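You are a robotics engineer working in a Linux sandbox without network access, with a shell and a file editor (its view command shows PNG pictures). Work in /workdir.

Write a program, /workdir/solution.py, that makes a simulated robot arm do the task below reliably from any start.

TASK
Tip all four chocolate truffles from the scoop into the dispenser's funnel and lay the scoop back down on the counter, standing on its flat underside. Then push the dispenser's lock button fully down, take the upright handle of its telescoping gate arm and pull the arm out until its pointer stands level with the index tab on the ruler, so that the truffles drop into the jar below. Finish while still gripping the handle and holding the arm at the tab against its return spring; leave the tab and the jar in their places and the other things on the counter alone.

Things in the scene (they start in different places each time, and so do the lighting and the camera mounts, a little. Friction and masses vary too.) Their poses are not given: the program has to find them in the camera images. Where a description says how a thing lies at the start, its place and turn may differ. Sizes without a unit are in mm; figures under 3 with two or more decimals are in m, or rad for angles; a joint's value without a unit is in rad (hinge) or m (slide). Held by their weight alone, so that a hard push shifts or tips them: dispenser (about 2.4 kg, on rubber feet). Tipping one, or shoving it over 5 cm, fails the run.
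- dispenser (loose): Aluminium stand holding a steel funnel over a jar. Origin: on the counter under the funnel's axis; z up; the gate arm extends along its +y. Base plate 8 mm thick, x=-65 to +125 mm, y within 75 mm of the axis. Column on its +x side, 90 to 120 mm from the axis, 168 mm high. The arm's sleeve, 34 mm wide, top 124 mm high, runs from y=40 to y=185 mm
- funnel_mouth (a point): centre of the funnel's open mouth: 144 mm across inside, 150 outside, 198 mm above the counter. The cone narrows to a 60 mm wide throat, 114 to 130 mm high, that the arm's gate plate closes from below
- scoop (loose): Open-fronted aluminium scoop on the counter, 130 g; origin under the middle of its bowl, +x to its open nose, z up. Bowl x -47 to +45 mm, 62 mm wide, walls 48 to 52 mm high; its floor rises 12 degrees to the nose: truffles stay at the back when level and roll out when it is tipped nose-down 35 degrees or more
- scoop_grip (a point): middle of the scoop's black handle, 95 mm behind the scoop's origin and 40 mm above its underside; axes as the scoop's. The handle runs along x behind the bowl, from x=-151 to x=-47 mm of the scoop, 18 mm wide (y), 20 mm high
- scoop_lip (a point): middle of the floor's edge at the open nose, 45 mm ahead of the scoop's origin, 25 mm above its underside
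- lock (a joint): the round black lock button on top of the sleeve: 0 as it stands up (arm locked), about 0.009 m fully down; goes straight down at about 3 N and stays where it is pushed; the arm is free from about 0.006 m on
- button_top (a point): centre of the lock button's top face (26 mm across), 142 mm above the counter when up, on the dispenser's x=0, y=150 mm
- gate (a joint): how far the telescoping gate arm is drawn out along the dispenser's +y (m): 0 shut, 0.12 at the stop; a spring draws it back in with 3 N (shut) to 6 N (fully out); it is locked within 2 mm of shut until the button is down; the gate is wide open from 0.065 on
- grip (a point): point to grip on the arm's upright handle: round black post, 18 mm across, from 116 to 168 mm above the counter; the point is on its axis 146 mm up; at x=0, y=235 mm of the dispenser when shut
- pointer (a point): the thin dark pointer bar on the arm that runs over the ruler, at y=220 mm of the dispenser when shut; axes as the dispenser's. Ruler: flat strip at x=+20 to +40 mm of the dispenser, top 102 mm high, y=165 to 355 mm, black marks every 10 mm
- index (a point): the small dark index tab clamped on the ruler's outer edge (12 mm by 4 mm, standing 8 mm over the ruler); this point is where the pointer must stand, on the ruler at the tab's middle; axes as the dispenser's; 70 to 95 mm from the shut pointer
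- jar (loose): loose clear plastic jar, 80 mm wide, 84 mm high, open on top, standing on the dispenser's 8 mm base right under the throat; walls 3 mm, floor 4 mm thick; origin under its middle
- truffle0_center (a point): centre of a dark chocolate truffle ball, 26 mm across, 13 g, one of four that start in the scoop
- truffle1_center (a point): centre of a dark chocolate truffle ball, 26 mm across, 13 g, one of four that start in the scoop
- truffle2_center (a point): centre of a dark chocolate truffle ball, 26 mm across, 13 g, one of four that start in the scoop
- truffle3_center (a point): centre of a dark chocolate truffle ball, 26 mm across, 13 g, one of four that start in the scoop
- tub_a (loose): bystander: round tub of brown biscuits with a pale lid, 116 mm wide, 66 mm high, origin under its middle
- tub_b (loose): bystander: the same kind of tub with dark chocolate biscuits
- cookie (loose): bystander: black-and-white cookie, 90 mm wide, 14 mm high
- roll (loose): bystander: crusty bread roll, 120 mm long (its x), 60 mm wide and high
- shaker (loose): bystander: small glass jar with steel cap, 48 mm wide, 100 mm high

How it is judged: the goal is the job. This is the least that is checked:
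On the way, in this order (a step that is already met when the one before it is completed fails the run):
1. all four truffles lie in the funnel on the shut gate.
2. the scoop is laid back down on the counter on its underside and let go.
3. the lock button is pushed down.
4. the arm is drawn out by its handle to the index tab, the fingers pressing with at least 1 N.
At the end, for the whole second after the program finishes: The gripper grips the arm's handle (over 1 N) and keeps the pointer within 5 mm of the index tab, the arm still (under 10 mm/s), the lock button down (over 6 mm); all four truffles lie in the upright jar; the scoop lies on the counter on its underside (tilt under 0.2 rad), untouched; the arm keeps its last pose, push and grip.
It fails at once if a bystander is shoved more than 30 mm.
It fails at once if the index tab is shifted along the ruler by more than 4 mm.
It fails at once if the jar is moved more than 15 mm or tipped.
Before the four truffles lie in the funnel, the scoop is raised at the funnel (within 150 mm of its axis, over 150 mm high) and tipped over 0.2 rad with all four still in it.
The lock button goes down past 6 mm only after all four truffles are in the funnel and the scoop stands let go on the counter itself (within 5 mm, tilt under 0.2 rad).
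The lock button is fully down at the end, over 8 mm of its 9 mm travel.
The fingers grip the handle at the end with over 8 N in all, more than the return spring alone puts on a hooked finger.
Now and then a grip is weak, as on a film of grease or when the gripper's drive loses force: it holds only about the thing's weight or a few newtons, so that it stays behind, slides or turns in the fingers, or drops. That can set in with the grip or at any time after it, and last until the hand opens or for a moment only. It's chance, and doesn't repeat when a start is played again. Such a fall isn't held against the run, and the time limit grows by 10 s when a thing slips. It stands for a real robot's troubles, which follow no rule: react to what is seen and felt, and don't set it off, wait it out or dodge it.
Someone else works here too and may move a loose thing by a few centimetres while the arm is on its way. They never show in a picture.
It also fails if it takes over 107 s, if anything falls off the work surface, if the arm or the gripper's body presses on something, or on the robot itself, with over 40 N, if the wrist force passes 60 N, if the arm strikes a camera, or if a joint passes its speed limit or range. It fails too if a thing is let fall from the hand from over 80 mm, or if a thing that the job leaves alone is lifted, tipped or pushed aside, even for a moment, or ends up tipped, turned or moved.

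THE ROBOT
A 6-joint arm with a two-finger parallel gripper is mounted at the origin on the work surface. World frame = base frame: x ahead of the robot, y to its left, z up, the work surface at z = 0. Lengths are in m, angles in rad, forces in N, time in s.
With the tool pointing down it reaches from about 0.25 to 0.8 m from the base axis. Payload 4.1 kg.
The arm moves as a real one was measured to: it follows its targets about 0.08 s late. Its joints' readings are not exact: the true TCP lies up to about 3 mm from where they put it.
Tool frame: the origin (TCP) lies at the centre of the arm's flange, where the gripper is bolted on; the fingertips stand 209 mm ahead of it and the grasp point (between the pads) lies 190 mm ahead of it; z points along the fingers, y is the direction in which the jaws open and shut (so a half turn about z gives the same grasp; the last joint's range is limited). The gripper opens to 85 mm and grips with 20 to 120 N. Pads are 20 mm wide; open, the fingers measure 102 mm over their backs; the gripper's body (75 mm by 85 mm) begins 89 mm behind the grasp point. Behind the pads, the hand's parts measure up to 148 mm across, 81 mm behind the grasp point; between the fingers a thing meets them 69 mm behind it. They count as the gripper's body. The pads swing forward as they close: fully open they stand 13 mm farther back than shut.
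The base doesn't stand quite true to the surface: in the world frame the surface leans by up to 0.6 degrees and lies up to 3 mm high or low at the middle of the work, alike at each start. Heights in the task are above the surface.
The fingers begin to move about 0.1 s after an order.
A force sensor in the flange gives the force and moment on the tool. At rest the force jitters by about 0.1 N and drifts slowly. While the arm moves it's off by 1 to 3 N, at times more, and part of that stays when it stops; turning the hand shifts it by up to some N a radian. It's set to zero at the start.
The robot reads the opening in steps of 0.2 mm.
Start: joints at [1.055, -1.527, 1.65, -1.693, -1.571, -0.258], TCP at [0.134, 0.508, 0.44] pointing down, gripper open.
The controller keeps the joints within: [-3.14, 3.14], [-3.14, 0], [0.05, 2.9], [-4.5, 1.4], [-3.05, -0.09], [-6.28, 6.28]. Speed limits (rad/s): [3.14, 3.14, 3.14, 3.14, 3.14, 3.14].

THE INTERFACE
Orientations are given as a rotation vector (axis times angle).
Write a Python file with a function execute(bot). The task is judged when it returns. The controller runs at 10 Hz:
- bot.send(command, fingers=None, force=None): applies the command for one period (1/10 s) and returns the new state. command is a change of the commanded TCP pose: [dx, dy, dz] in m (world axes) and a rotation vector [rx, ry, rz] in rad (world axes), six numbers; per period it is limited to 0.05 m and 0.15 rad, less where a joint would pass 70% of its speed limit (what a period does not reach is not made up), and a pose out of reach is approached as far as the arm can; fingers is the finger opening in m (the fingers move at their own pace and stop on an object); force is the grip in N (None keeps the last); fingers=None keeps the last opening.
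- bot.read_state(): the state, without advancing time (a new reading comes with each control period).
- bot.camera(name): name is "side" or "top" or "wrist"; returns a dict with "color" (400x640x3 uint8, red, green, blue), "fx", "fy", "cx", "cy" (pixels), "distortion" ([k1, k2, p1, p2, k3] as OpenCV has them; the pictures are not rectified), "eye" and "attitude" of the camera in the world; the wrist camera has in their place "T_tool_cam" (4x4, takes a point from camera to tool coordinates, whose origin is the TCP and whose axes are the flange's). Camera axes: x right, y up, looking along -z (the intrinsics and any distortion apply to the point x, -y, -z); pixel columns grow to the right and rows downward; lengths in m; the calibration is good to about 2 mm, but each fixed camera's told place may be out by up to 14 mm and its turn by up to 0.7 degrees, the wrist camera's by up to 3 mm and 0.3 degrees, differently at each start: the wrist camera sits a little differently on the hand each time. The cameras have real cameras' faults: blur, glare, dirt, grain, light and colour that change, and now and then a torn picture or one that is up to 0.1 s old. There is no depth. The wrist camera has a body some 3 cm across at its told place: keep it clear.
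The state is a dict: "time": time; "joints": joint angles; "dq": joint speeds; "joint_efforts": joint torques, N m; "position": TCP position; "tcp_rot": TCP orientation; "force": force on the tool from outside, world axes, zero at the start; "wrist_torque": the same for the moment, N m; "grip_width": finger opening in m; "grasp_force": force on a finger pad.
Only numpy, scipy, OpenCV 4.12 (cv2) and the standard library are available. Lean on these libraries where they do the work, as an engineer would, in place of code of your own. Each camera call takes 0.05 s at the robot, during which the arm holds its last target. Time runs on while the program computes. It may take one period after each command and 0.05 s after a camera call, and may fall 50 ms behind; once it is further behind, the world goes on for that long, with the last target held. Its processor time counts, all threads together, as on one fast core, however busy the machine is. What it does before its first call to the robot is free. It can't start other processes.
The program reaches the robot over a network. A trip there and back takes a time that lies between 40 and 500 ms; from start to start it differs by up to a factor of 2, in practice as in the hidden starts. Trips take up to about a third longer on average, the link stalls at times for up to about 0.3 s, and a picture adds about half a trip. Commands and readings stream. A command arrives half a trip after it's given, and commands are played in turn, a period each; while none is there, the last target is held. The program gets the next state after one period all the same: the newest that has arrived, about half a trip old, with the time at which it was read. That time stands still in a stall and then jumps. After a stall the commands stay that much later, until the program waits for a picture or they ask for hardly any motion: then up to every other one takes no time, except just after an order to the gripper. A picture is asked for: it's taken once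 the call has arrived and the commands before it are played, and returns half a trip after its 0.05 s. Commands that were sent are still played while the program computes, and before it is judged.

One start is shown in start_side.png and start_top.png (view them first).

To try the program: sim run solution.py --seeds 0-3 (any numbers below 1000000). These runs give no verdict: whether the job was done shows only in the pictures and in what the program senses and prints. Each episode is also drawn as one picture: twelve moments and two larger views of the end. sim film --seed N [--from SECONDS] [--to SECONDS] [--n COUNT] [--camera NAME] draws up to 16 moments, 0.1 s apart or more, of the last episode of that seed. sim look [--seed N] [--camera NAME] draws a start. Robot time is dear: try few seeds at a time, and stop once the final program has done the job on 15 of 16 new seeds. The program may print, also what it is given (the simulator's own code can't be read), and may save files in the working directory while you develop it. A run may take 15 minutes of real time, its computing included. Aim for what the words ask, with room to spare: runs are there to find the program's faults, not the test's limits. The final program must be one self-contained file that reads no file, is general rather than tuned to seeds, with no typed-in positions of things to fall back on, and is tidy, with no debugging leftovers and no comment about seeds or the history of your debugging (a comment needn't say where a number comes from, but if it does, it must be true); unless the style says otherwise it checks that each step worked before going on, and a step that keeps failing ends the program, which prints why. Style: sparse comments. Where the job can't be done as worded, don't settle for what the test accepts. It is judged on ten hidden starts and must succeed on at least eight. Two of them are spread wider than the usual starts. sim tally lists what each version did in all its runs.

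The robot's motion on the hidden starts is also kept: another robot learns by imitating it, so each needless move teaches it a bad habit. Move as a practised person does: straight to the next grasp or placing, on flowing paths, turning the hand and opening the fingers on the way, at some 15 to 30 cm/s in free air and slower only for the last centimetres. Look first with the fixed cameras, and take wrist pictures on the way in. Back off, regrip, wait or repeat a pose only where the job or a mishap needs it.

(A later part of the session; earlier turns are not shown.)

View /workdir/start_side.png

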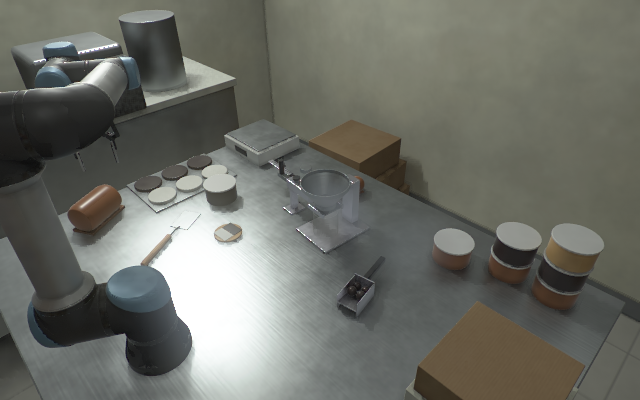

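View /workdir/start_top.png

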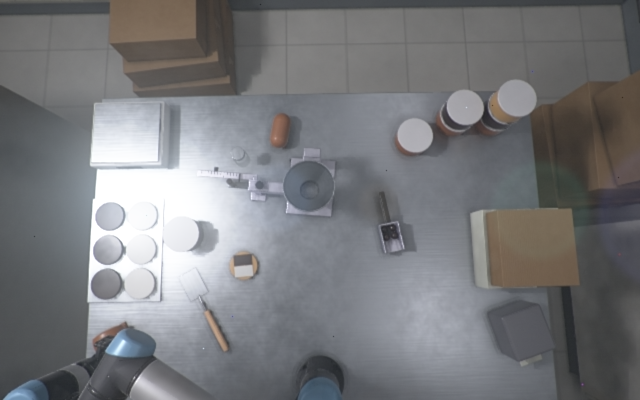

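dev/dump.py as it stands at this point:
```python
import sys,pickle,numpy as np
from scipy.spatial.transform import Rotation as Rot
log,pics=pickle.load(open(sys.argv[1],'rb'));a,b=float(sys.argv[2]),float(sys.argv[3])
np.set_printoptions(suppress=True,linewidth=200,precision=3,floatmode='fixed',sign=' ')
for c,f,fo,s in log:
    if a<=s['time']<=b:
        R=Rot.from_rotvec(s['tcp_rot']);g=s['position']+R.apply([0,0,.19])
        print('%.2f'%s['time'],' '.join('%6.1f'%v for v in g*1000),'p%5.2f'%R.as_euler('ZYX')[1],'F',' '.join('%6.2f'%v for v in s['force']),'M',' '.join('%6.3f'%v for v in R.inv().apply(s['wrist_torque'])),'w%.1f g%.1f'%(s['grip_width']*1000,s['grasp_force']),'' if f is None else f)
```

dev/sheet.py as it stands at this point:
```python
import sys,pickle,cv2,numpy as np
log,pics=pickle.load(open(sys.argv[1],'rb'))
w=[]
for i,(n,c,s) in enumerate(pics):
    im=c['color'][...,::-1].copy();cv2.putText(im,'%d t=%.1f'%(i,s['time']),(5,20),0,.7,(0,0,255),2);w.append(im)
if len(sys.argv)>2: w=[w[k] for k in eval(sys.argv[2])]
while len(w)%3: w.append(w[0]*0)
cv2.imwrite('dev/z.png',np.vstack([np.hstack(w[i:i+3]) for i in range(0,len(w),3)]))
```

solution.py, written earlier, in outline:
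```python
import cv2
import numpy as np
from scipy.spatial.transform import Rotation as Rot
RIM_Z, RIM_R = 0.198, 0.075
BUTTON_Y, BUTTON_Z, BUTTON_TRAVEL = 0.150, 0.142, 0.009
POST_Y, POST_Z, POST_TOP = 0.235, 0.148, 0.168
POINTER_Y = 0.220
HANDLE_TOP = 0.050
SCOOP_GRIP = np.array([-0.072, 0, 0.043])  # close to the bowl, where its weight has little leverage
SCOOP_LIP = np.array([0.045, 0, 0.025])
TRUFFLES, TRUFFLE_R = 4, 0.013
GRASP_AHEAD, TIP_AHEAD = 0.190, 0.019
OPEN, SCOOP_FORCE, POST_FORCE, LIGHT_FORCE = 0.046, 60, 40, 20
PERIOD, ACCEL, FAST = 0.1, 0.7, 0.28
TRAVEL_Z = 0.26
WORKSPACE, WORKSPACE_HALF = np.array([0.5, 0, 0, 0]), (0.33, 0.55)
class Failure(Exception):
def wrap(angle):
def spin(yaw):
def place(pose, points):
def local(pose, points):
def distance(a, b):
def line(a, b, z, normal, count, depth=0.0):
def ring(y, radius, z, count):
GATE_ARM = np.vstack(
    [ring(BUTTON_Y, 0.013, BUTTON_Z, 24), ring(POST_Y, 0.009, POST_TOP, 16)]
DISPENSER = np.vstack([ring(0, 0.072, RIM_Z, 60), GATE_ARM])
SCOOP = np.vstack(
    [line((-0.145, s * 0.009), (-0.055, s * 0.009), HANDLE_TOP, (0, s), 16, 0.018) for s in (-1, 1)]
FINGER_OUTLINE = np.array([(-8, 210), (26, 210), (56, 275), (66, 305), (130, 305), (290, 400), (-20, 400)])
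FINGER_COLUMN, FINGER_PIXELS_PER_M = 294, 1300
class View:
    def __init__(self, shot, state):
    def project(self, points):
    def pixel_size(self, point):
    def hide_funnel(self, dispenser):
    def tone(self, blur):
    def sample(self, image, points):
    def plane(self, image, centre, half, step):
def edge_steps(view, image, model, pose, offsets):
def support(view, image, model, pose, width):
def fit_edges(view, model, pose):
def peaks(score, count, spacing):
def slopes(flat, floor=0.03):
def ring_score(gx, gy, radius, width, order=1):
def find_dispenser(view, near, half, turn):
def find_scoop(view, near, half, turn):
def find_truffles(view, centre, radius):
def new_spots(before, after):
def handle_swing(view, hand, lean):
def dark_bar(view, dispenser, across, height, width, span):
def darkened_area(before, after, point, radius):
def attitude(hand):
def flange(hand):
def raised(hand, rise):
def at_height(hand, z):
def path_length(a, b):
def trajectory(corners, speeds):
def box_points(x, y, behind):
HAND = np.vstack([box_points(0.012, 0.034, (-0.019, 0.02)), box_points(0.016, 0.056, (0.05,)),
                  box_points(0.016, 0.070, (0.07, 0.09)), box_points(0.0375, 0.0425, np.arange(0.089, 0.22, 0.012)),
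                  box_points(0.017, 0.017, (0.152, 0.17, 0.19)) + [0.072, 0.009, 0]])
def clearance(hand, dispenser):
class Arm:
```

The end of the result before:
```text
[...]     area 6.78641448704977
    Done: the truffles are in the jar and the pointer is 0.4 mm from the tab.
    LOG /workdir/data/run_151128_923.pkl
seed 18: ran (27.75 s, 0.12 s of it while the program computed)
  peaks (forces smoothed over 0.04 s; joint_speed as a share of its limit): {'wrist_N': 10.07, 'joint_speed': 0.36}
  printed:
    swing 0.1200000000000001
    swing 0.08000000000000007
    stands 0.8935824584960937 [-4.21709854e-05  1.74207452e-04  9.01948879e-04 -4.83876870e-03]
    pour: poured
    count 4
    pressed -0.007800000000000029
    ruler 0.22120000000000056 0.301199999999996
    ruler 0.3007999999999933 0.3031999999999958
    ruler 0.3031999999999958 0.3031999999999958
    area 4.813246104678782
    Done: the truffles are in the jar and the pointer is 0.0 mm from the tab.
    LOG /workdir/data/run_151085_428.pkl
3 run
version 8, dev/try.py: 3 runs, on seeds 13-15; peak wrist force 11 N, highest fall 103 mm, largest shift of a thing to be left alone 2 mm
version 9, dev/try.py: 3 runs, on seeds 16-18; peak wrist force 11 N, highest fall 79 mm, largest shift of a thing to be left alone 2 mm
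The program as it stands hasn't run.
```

```bash
cd /workdir; python3 dev/dump.py data/run_151128_923.pkl 6.5 10; echo; python3 dev/dump.py data/run_151085_428.pkl 18 23; python3 dev/sheet.py data/run_151128_923.pkl; ls -t pics | head -8
```

View /workdir/dev/z.png

```text
6.56  594.0 -339.0   82.7 p 0.00 F   4.07  -1.75  -0.24 M  0.010 -0.178 -0.175 w45.9 g0.0 
6.66  594.0 -338.9   70.3 p 0.00 F   3.97  -2.81   0.37 M  0.054 -0.185 -0.194 w45.9 g0.0 
6.76  594.0 -339.0   60.7 p 0.00 F   3.53  -3.04  -0.07 M  0.024 -0.171 -0.163 w45.9 g0.0 
6.85  594.1 -339.0   53.3 p 0.00 F   3.59  -2.62   0.43 M  0.033 -0.180 -0.174 w45.9 g0.0 0.0
7.47  594.2 -339.1   45.5 p-0.00 F   4.11  -2.76   2.16 M  0.072 -0.215 -0.184 w14.3 g61.3 
7.58  594.0 -338.9   46.1 p 0.00 F   3.79  -2.58  -0.73 M  0.026 -0.173 -0.181 w17.8 g2.1 
7.67  594.0 -338.9   50.0 p 0.00 F   3.63  -2.54  -0.49 M  0.063 -0.182 -0.181 w17.8 g1.8 
7.76  594.2 -339.1   54.0 p-0.00 F   3.59  -2.48   1.16 M  0.102 -0.155 -0.155 w17.8 g2.5 
7.87  594.2 -339.1   54.7 p-0.00 F   3.45  -2.47   0.49 M  0.008 -0.082 -0.143 w17.8 g2.5 
7.97  594.2 -339.1   54.2 p-0.00 F   3.66  -2.03   1.22 M  0.072 -0.152 -0.146 w17.8 g2.6 
8.07  594.2 -339.1   51.2 p-0.00 F   3.93  -2.28   1.22 M  0.035 -0.167 -0.169 w17.8 g2.8 
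8.18  594.1 -339.0   47.6 p-0.00 F   4.41  -2.96   1.03 M -0.018 -0.197 -0.189 w17.8 g3.1 0.046
8.27  594.0 -339.0   45.4 p 0.00 F   4.19  -2.71   0.65 M -0.011 -0.195 -0.200 w17.8 g3.2 
8.38  594.1 -339.0   45.1 p 0.00 F   4.07  -2.76   0.62 M  0.022 -0.185 -0.179 w28.8 g0.0 
8.47  594.1 -339.0   45.2 p-0.00 F   4.09  -2.50   0.86 M  0.034 -0.193 -0.177 w43.7 g0.0 
8.57  594.1 -339.0   45.2 p-0.00 F   3.92  -2.42   0.64 M  0.026 -0.178 -0.186 w45.9 g0.0 
8.68  594.1 -339.0   45.2 p 0.00 F   4.32  -2.49   0.61 M  0.027 -0.181 -0.182 w45.9 g0.0 
8.77  594.1 -339.0   45.2 p-0.00 F   4.21  -2.29   0.79 M  0.029 -0.181 -0.179 w45.9 g0.0 
8.88  594.1 -339.0   45.2 p-0.00 F   4.16  -2.47   0.66 M  0.031 -0.185 -0.173 w45.9 g0.0 0.046
8.97  594.0 -338.9   46.1 p 0.00 F   3.82  -2.52  -0.16 M  0.041 -0.197 -0.185 w45.9 g0.0 
9.07  593.9 -338.9   50.5 p 0.00 F   4.90  -3.51  -0.50 M  0.044 -0.207 -0.195 w45.9 g0.0 
9.18  593.9 -338.9   62.0 p 0.00 F   3.70  -1.45  -1.50 M  0.041 -0.182 -0.170 w45.9 g0.0 
9.27  594.0 -338.9   78.2 p 0.00 F   4.06  -2.15  -1.68 M  0.071 -0.174 -0.176 w45.9 g0.0 
9.37  594.2 -339.1  101.7 p 0.00 F   3.90  -2.32   0.47 M  0.027 -0.165 -0.164 w45.9 g0.0 
9.47  594.3 -339.2  126.5 p-0.00 F   3.66  -2.77   1.57 M  0.027 -0.153 -0.163 w45.9 g0.0 
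9.57  594.4 -339.2  141.6 p-0.00 F   3.84  -2.94   1.62 M  0.045 -0.176 -0.170 w45.9 g0.0 
9.68  594.3 -339.1  151.4 p-0.00 F   3.37  -3.19   0.29 M  0.088 -0.171 -0.183 w45.9 g0.0 
10.00  594.1 -339.0  155.2 p-0.00 F   3.80  -2.50  -0.02 M  0.056 -0.162 -0.168 w45.9 g0.0 

18.07  520.8  -35.9  274.6 p-0.00 F   5.64   1.54  -0.01 M -0.000  0.019  0.143 w45.9 g0.0 
18.17  524.0  -11.2  276.4 p-0.00 F   5.09   2.57   0.75 M -0.009  0.031  0.153 w45.9 g0.0 
18.27  527.7   18.0  278.4 p-0.00 F   3.38  -0.05   0.00 M  0.005  0.017  0.155 w45.9 g0.0 
18.37  530.6   41.4  280.0 p-0.00 F   4.81   1.21   0.40 M  0.052  0.018  0.168 w45.9 g0.0 
18.47  533.2   62.7  281.5 p-0.00 F   4.73   2.14   0.28 M  0.087  0.006  0.166 w45.9 g0.0 
18.57  535.0   77.3  282.5 p-0.00 F   4.21   1.68   0.29 M  0.108 -0.004  0.155 w45.9 g0.0 
19.02  536.5   88.9  283.3 p-0.00 F   4.51   1.49  -0.01 M  0.007  0.016  0.163 w45.9 g0.0 0.0
19.12  536.5   88.9  283.3 p 0.00 F   4.46   1.50  -0.11 M  0.005  0.015  0.158 w45.9 g0.0 
19.22  536.7   90.0  282.4 p-0.00 F   4.65   1.45  -0.07 M -0.020  0.009  0.133 w45.5 g0.0 
19.31  537.4   94.1  278.8 p-0.00 F   5.11   0.43   0.15 M -0.038  0.002  0.150 w32.6 g0.0 
19.42  539.0  104.4  270.1 p-0.00 F   4.52   1.04   0.57 M -0.034  0.016  0.147 w16.3 g0.0 
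19.52  541.1  118.7  257.8 p-0.00 F   5.59   1.17  -0.10 M -0.035  0.026  0.156 w1.3 g0.0 
19.62  543.2  134.0  244.1 p 0.00 F   4.46   0.92  -0.24 M  0.033  0.012  0.146 w0.0 g0.0 
19.73  545.0  146.4  229.3 p-0.00 F   5.35   1.86   0.26 M  0.030  0.022  0.143 w0.0 g0.0 
19.82  545.9  152.1  214.8 p-0.00 F   4.13   2.23   0.91 M  0.057  0.005  0.177 w0.0 g0.0 
19.92  546.2  154.2  198.9 p-0.00 F   4.46   1.01   0.93 M  0.041  0.012  0.164 w0.0 g0.0 
20.02  546.0  154.3  183.3 p 0.00 F   4.51   2.60   0.30 M  0.020 -0.004  0.170 w0.0 g0.0 
20.10  545.9  154.2  173.8 p 0.00 F   5.16   2.16  -0.50 M  0.016 -0.013  0.179 w0.0 g0.0 
20.22  546.0  154.2  166.3 p 0.00 F   4.43   1.27   0.13 M  0.001  0.003  0.164 w0.0 g0.0 
20.32  546.0  154.2  161.8 p 0.00 F   5.11   1.34  -0.03 M  0.004  0.007  0.162 w0.0 g0.0 
20.43  546.1  154.3  158.5 p-0.00 F   4.16   2.38   3.64 M  0.162 -0.259  0.172 w0.0 g1.6 
20.52  546.1  154.3  156.7 p-0.00 F   4.01   2.87   3.71 M  0.180 -0.270  0.174 w0.0 g1.6 
20.62  546.1  154.3  155.6 p-0.00 F   3.87   2.63   3.25 M  0.189 -0.228  0.166 w0.0 g1.5 
20.71  546.1  154.3  155.5 p-0.00 F   3.83   2.61   3.58 M  0.160 -0.277  0.176 w0.0 g1.5 
20.81  546.2  154.3  155.2 p-0.00 F   3.92   2.31   3.71 M  0.163 -0.353  0.178 w0.0 g1.5 
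20.91  546.1  154.3  154.4 p-0.00 F   3.98   2.19   3.07 M  0.174 -0.238  0.186 w0.0 g1.5 
21.00  546.1  154.3  154.3 p-0.00 F   4.10   2.35   2.99 M  0.162 -0.263  0.183 w0.0 g1.5 
21.12  546.1  154.3  153.9 p-0.00 F   3.94   2.30   3.10 M  0.159 -0.350  0.174 w0.0 g1.5 
21.22  546.1  154.3  153.2 p-0.00 F   3.78   2.10   2.85 M  0.188 -0.252  0.157 w0.0 g1.5 
21.32  546.1  154.3  153.1 p-0.00 F   3.82   2.25   3.27 M  0.166 -0.294  0.164 w0.0 g1.5 
21.42  546.1  154.3  152.7 p-0.00 F   3.65   1.92   3.30 M  0.160 -0.351  0.161 w0.0 g1.5 
21.52  546.1  154.3  152.0 p-0.00 F   3.33   2.33   4.74 M  0.251 -0.379  0.168 w0.0 g2.2 
21.62  546.1  154.4  152.0 p-0.00 F   3.13   2.50   4.58 M  0.223 -0.430  0.156 w0.0 g2.1 
21.72  546.2  154.4  151.7 p-0.00 F   2.30   2.96   7.34 M  0.373 -0.676  0.166 w0.0 g3.4 
21.80  546.3  154.5  151.2 p-0.00 F   2.18   3.27  10.24 M  0.427 -0.927  0.180 w0.0 g4.8 
21.92  546.3  154.5  151.2 p-0.00 F   1.88   3.19  10.20 M  0.391 -0.975  0.181 w0.0 g4.7 0.046
22.02  546.1  154.3  152.0 p-0.00 F   4.57   1.33   0.46 M -0.019 -0.091  0.176 w0.0 g0.2 
22.12  545.9  154.2  156.9 p 0.00 F   4.04   1.48  -1.13 M -0.008  0.013  0.173 w0.0 g0.0 
22.21  545.9  154.2  167.3 p 0.00 F   4.70   0.52  -0.71 M  0.002  0.021  0.151 w12.3 g0.0 
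22.32  546.2  154.5  183.9 p 0.00 F   5.02   1.96  -0.92 M -0.017  0.013  0.152 w28.3 g0.0 
22.42  546.5  157.2  197.6 p-0.00 F   4.10   2.64   1.03 M -0.048  0.012  0.158 w43.5 g0.0 
22.52  547.3  165.2  207.6 p-0.00 F   4.40   1.88   0.94 M -0.061  0.018  0.165 w45.9 g0.0 
22.60  548.2  175.3  211.5 p-0.00 F   4.77   1.14   1.10 M -0.032  0.017  0.155 w45.9 g0.0 
22.73  549.7  194.5  212.4 p-0.00 F   4.42   1.83  -0.64 M -0.050  0.023  0.152 w45.9 g0.0 
22.81  550.9  208.7  212.1 p-0.00 F   4.58   2.07   0.87 M  0.043  0.005  0.147 w45.9 g0.0 
22.92  552.3  224.2  209.3 p-0.00 F   4.16   2.62   0.34 M  0.030  0.006  0.166 w45.9 g0.0 
film_31_18.png
film_31_17.png
film_31_16.png
film_28_15.png
film_28_14.png
film_28_13.png
film_25_29.png
film_25_3.png
```

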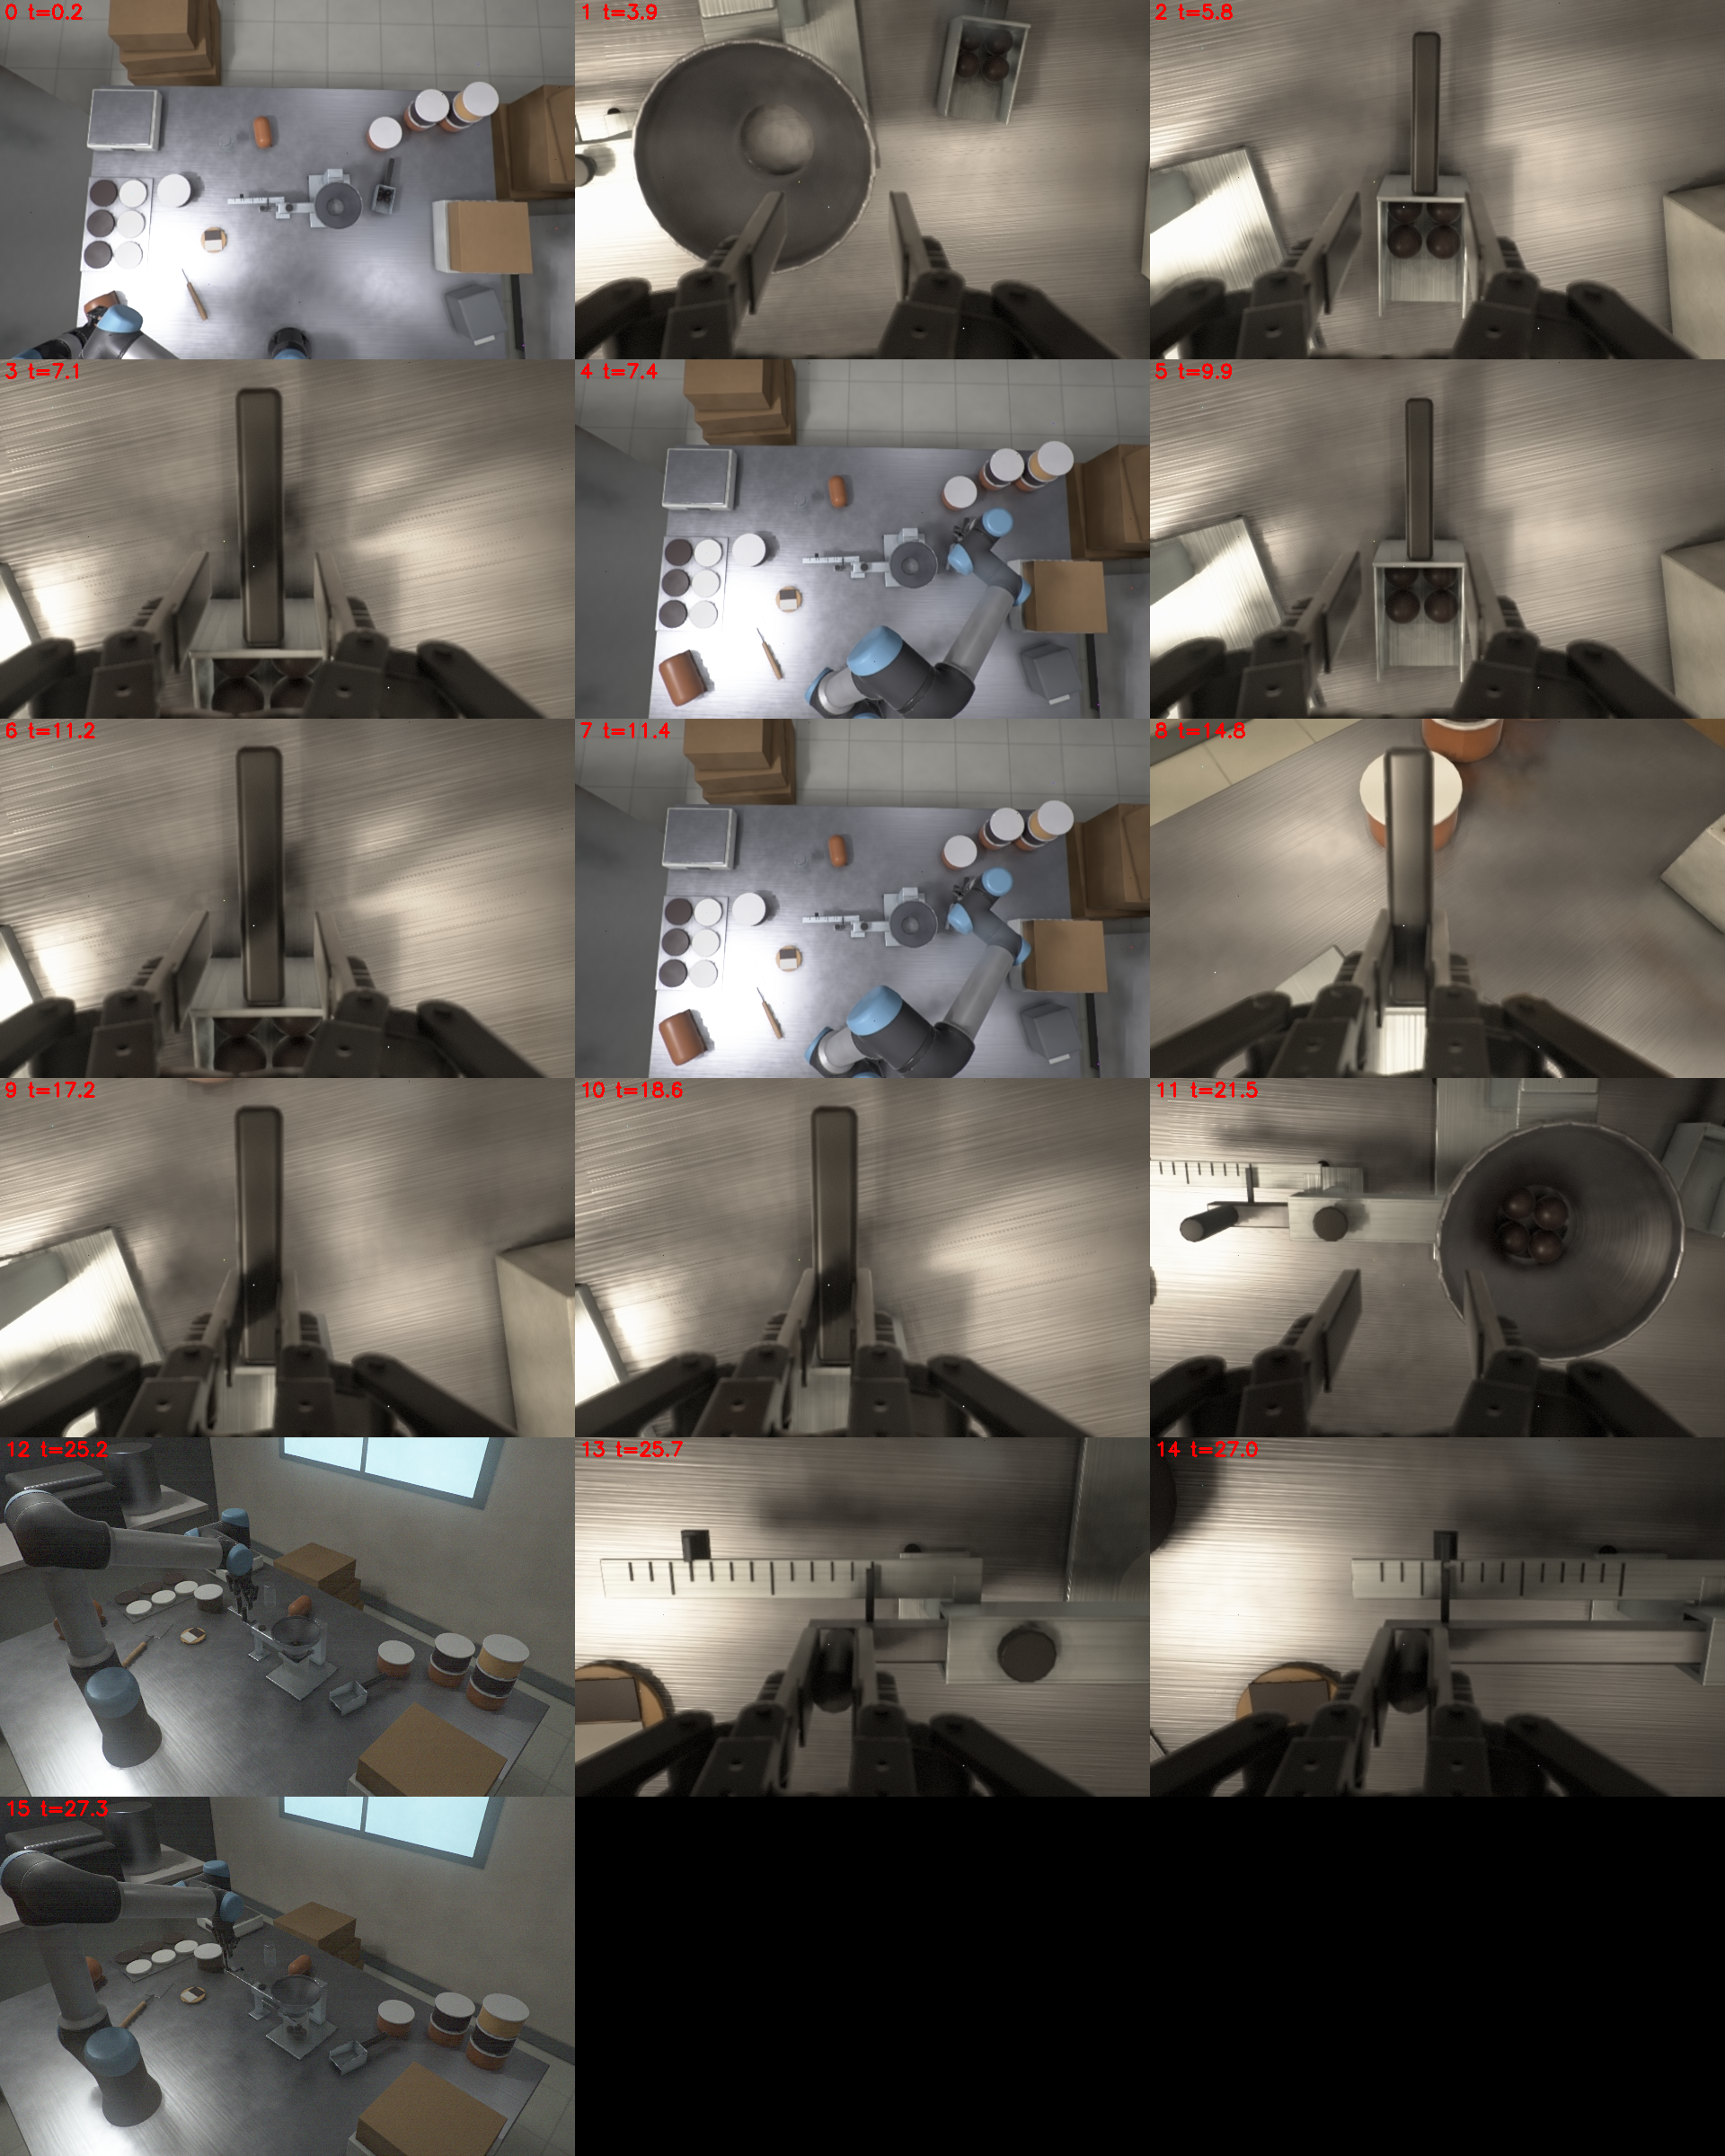

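```bash
cd /workdir; cat > dev/t_jar.py <<'E'
import sys,time,pickle,glob;sys.path.insert(0,'.')
from solution import *
rows=[]
for f in sys.argv[1:]:
    log,pics=pickle.load(open(f,'rb'));V=lambda k:View(*pics[k][1:])
    d,a=find_dispenser(V(0),WORKSPACE,WORKSPACE_HALF,np.pi);d[2]=0
    S=[i for i,p in enumerate(pics) if p[0]=='side']
    d2,a2=find_dispenser(V(S[0]-1),d,(.05,.05),.2)
    A,B=V(S[0]),V(S[-1]);P=place(d2,[0,0,.025]);px=B.pixel_size(P)
    size,c=(int(.14/px),)*2,tuple(map(float,B.project(P)))
    o,n=(cv2.blur(cv2.getRectSubPix(v.gray,size,c),(3,3)) for v in (A,B));r=(n+10)/(o+10);r/=np.median(r)
    ims=[cv2.getRectSubPix(pics[k][1]['color'][...,::-1].copy(),size,c) for k in (S[0],S[-1])]+[cv2.cvtColor(x.clip(0,255).astype(np.uint8),8) for x in (r*180,(r<.85)*255.,(r<.7)*255.)]
    rows.append(np.vstack([cv2.resize(i,(220,220),interpolation=cv2.INTER_CUBIC) for i in ims]))
cv2.imwrite('dev/z.png',np.hstack(rows))
E
python3 dev/t_jar.py data/run_1506* data/run_151*
```

View /workdir/dev/z.png

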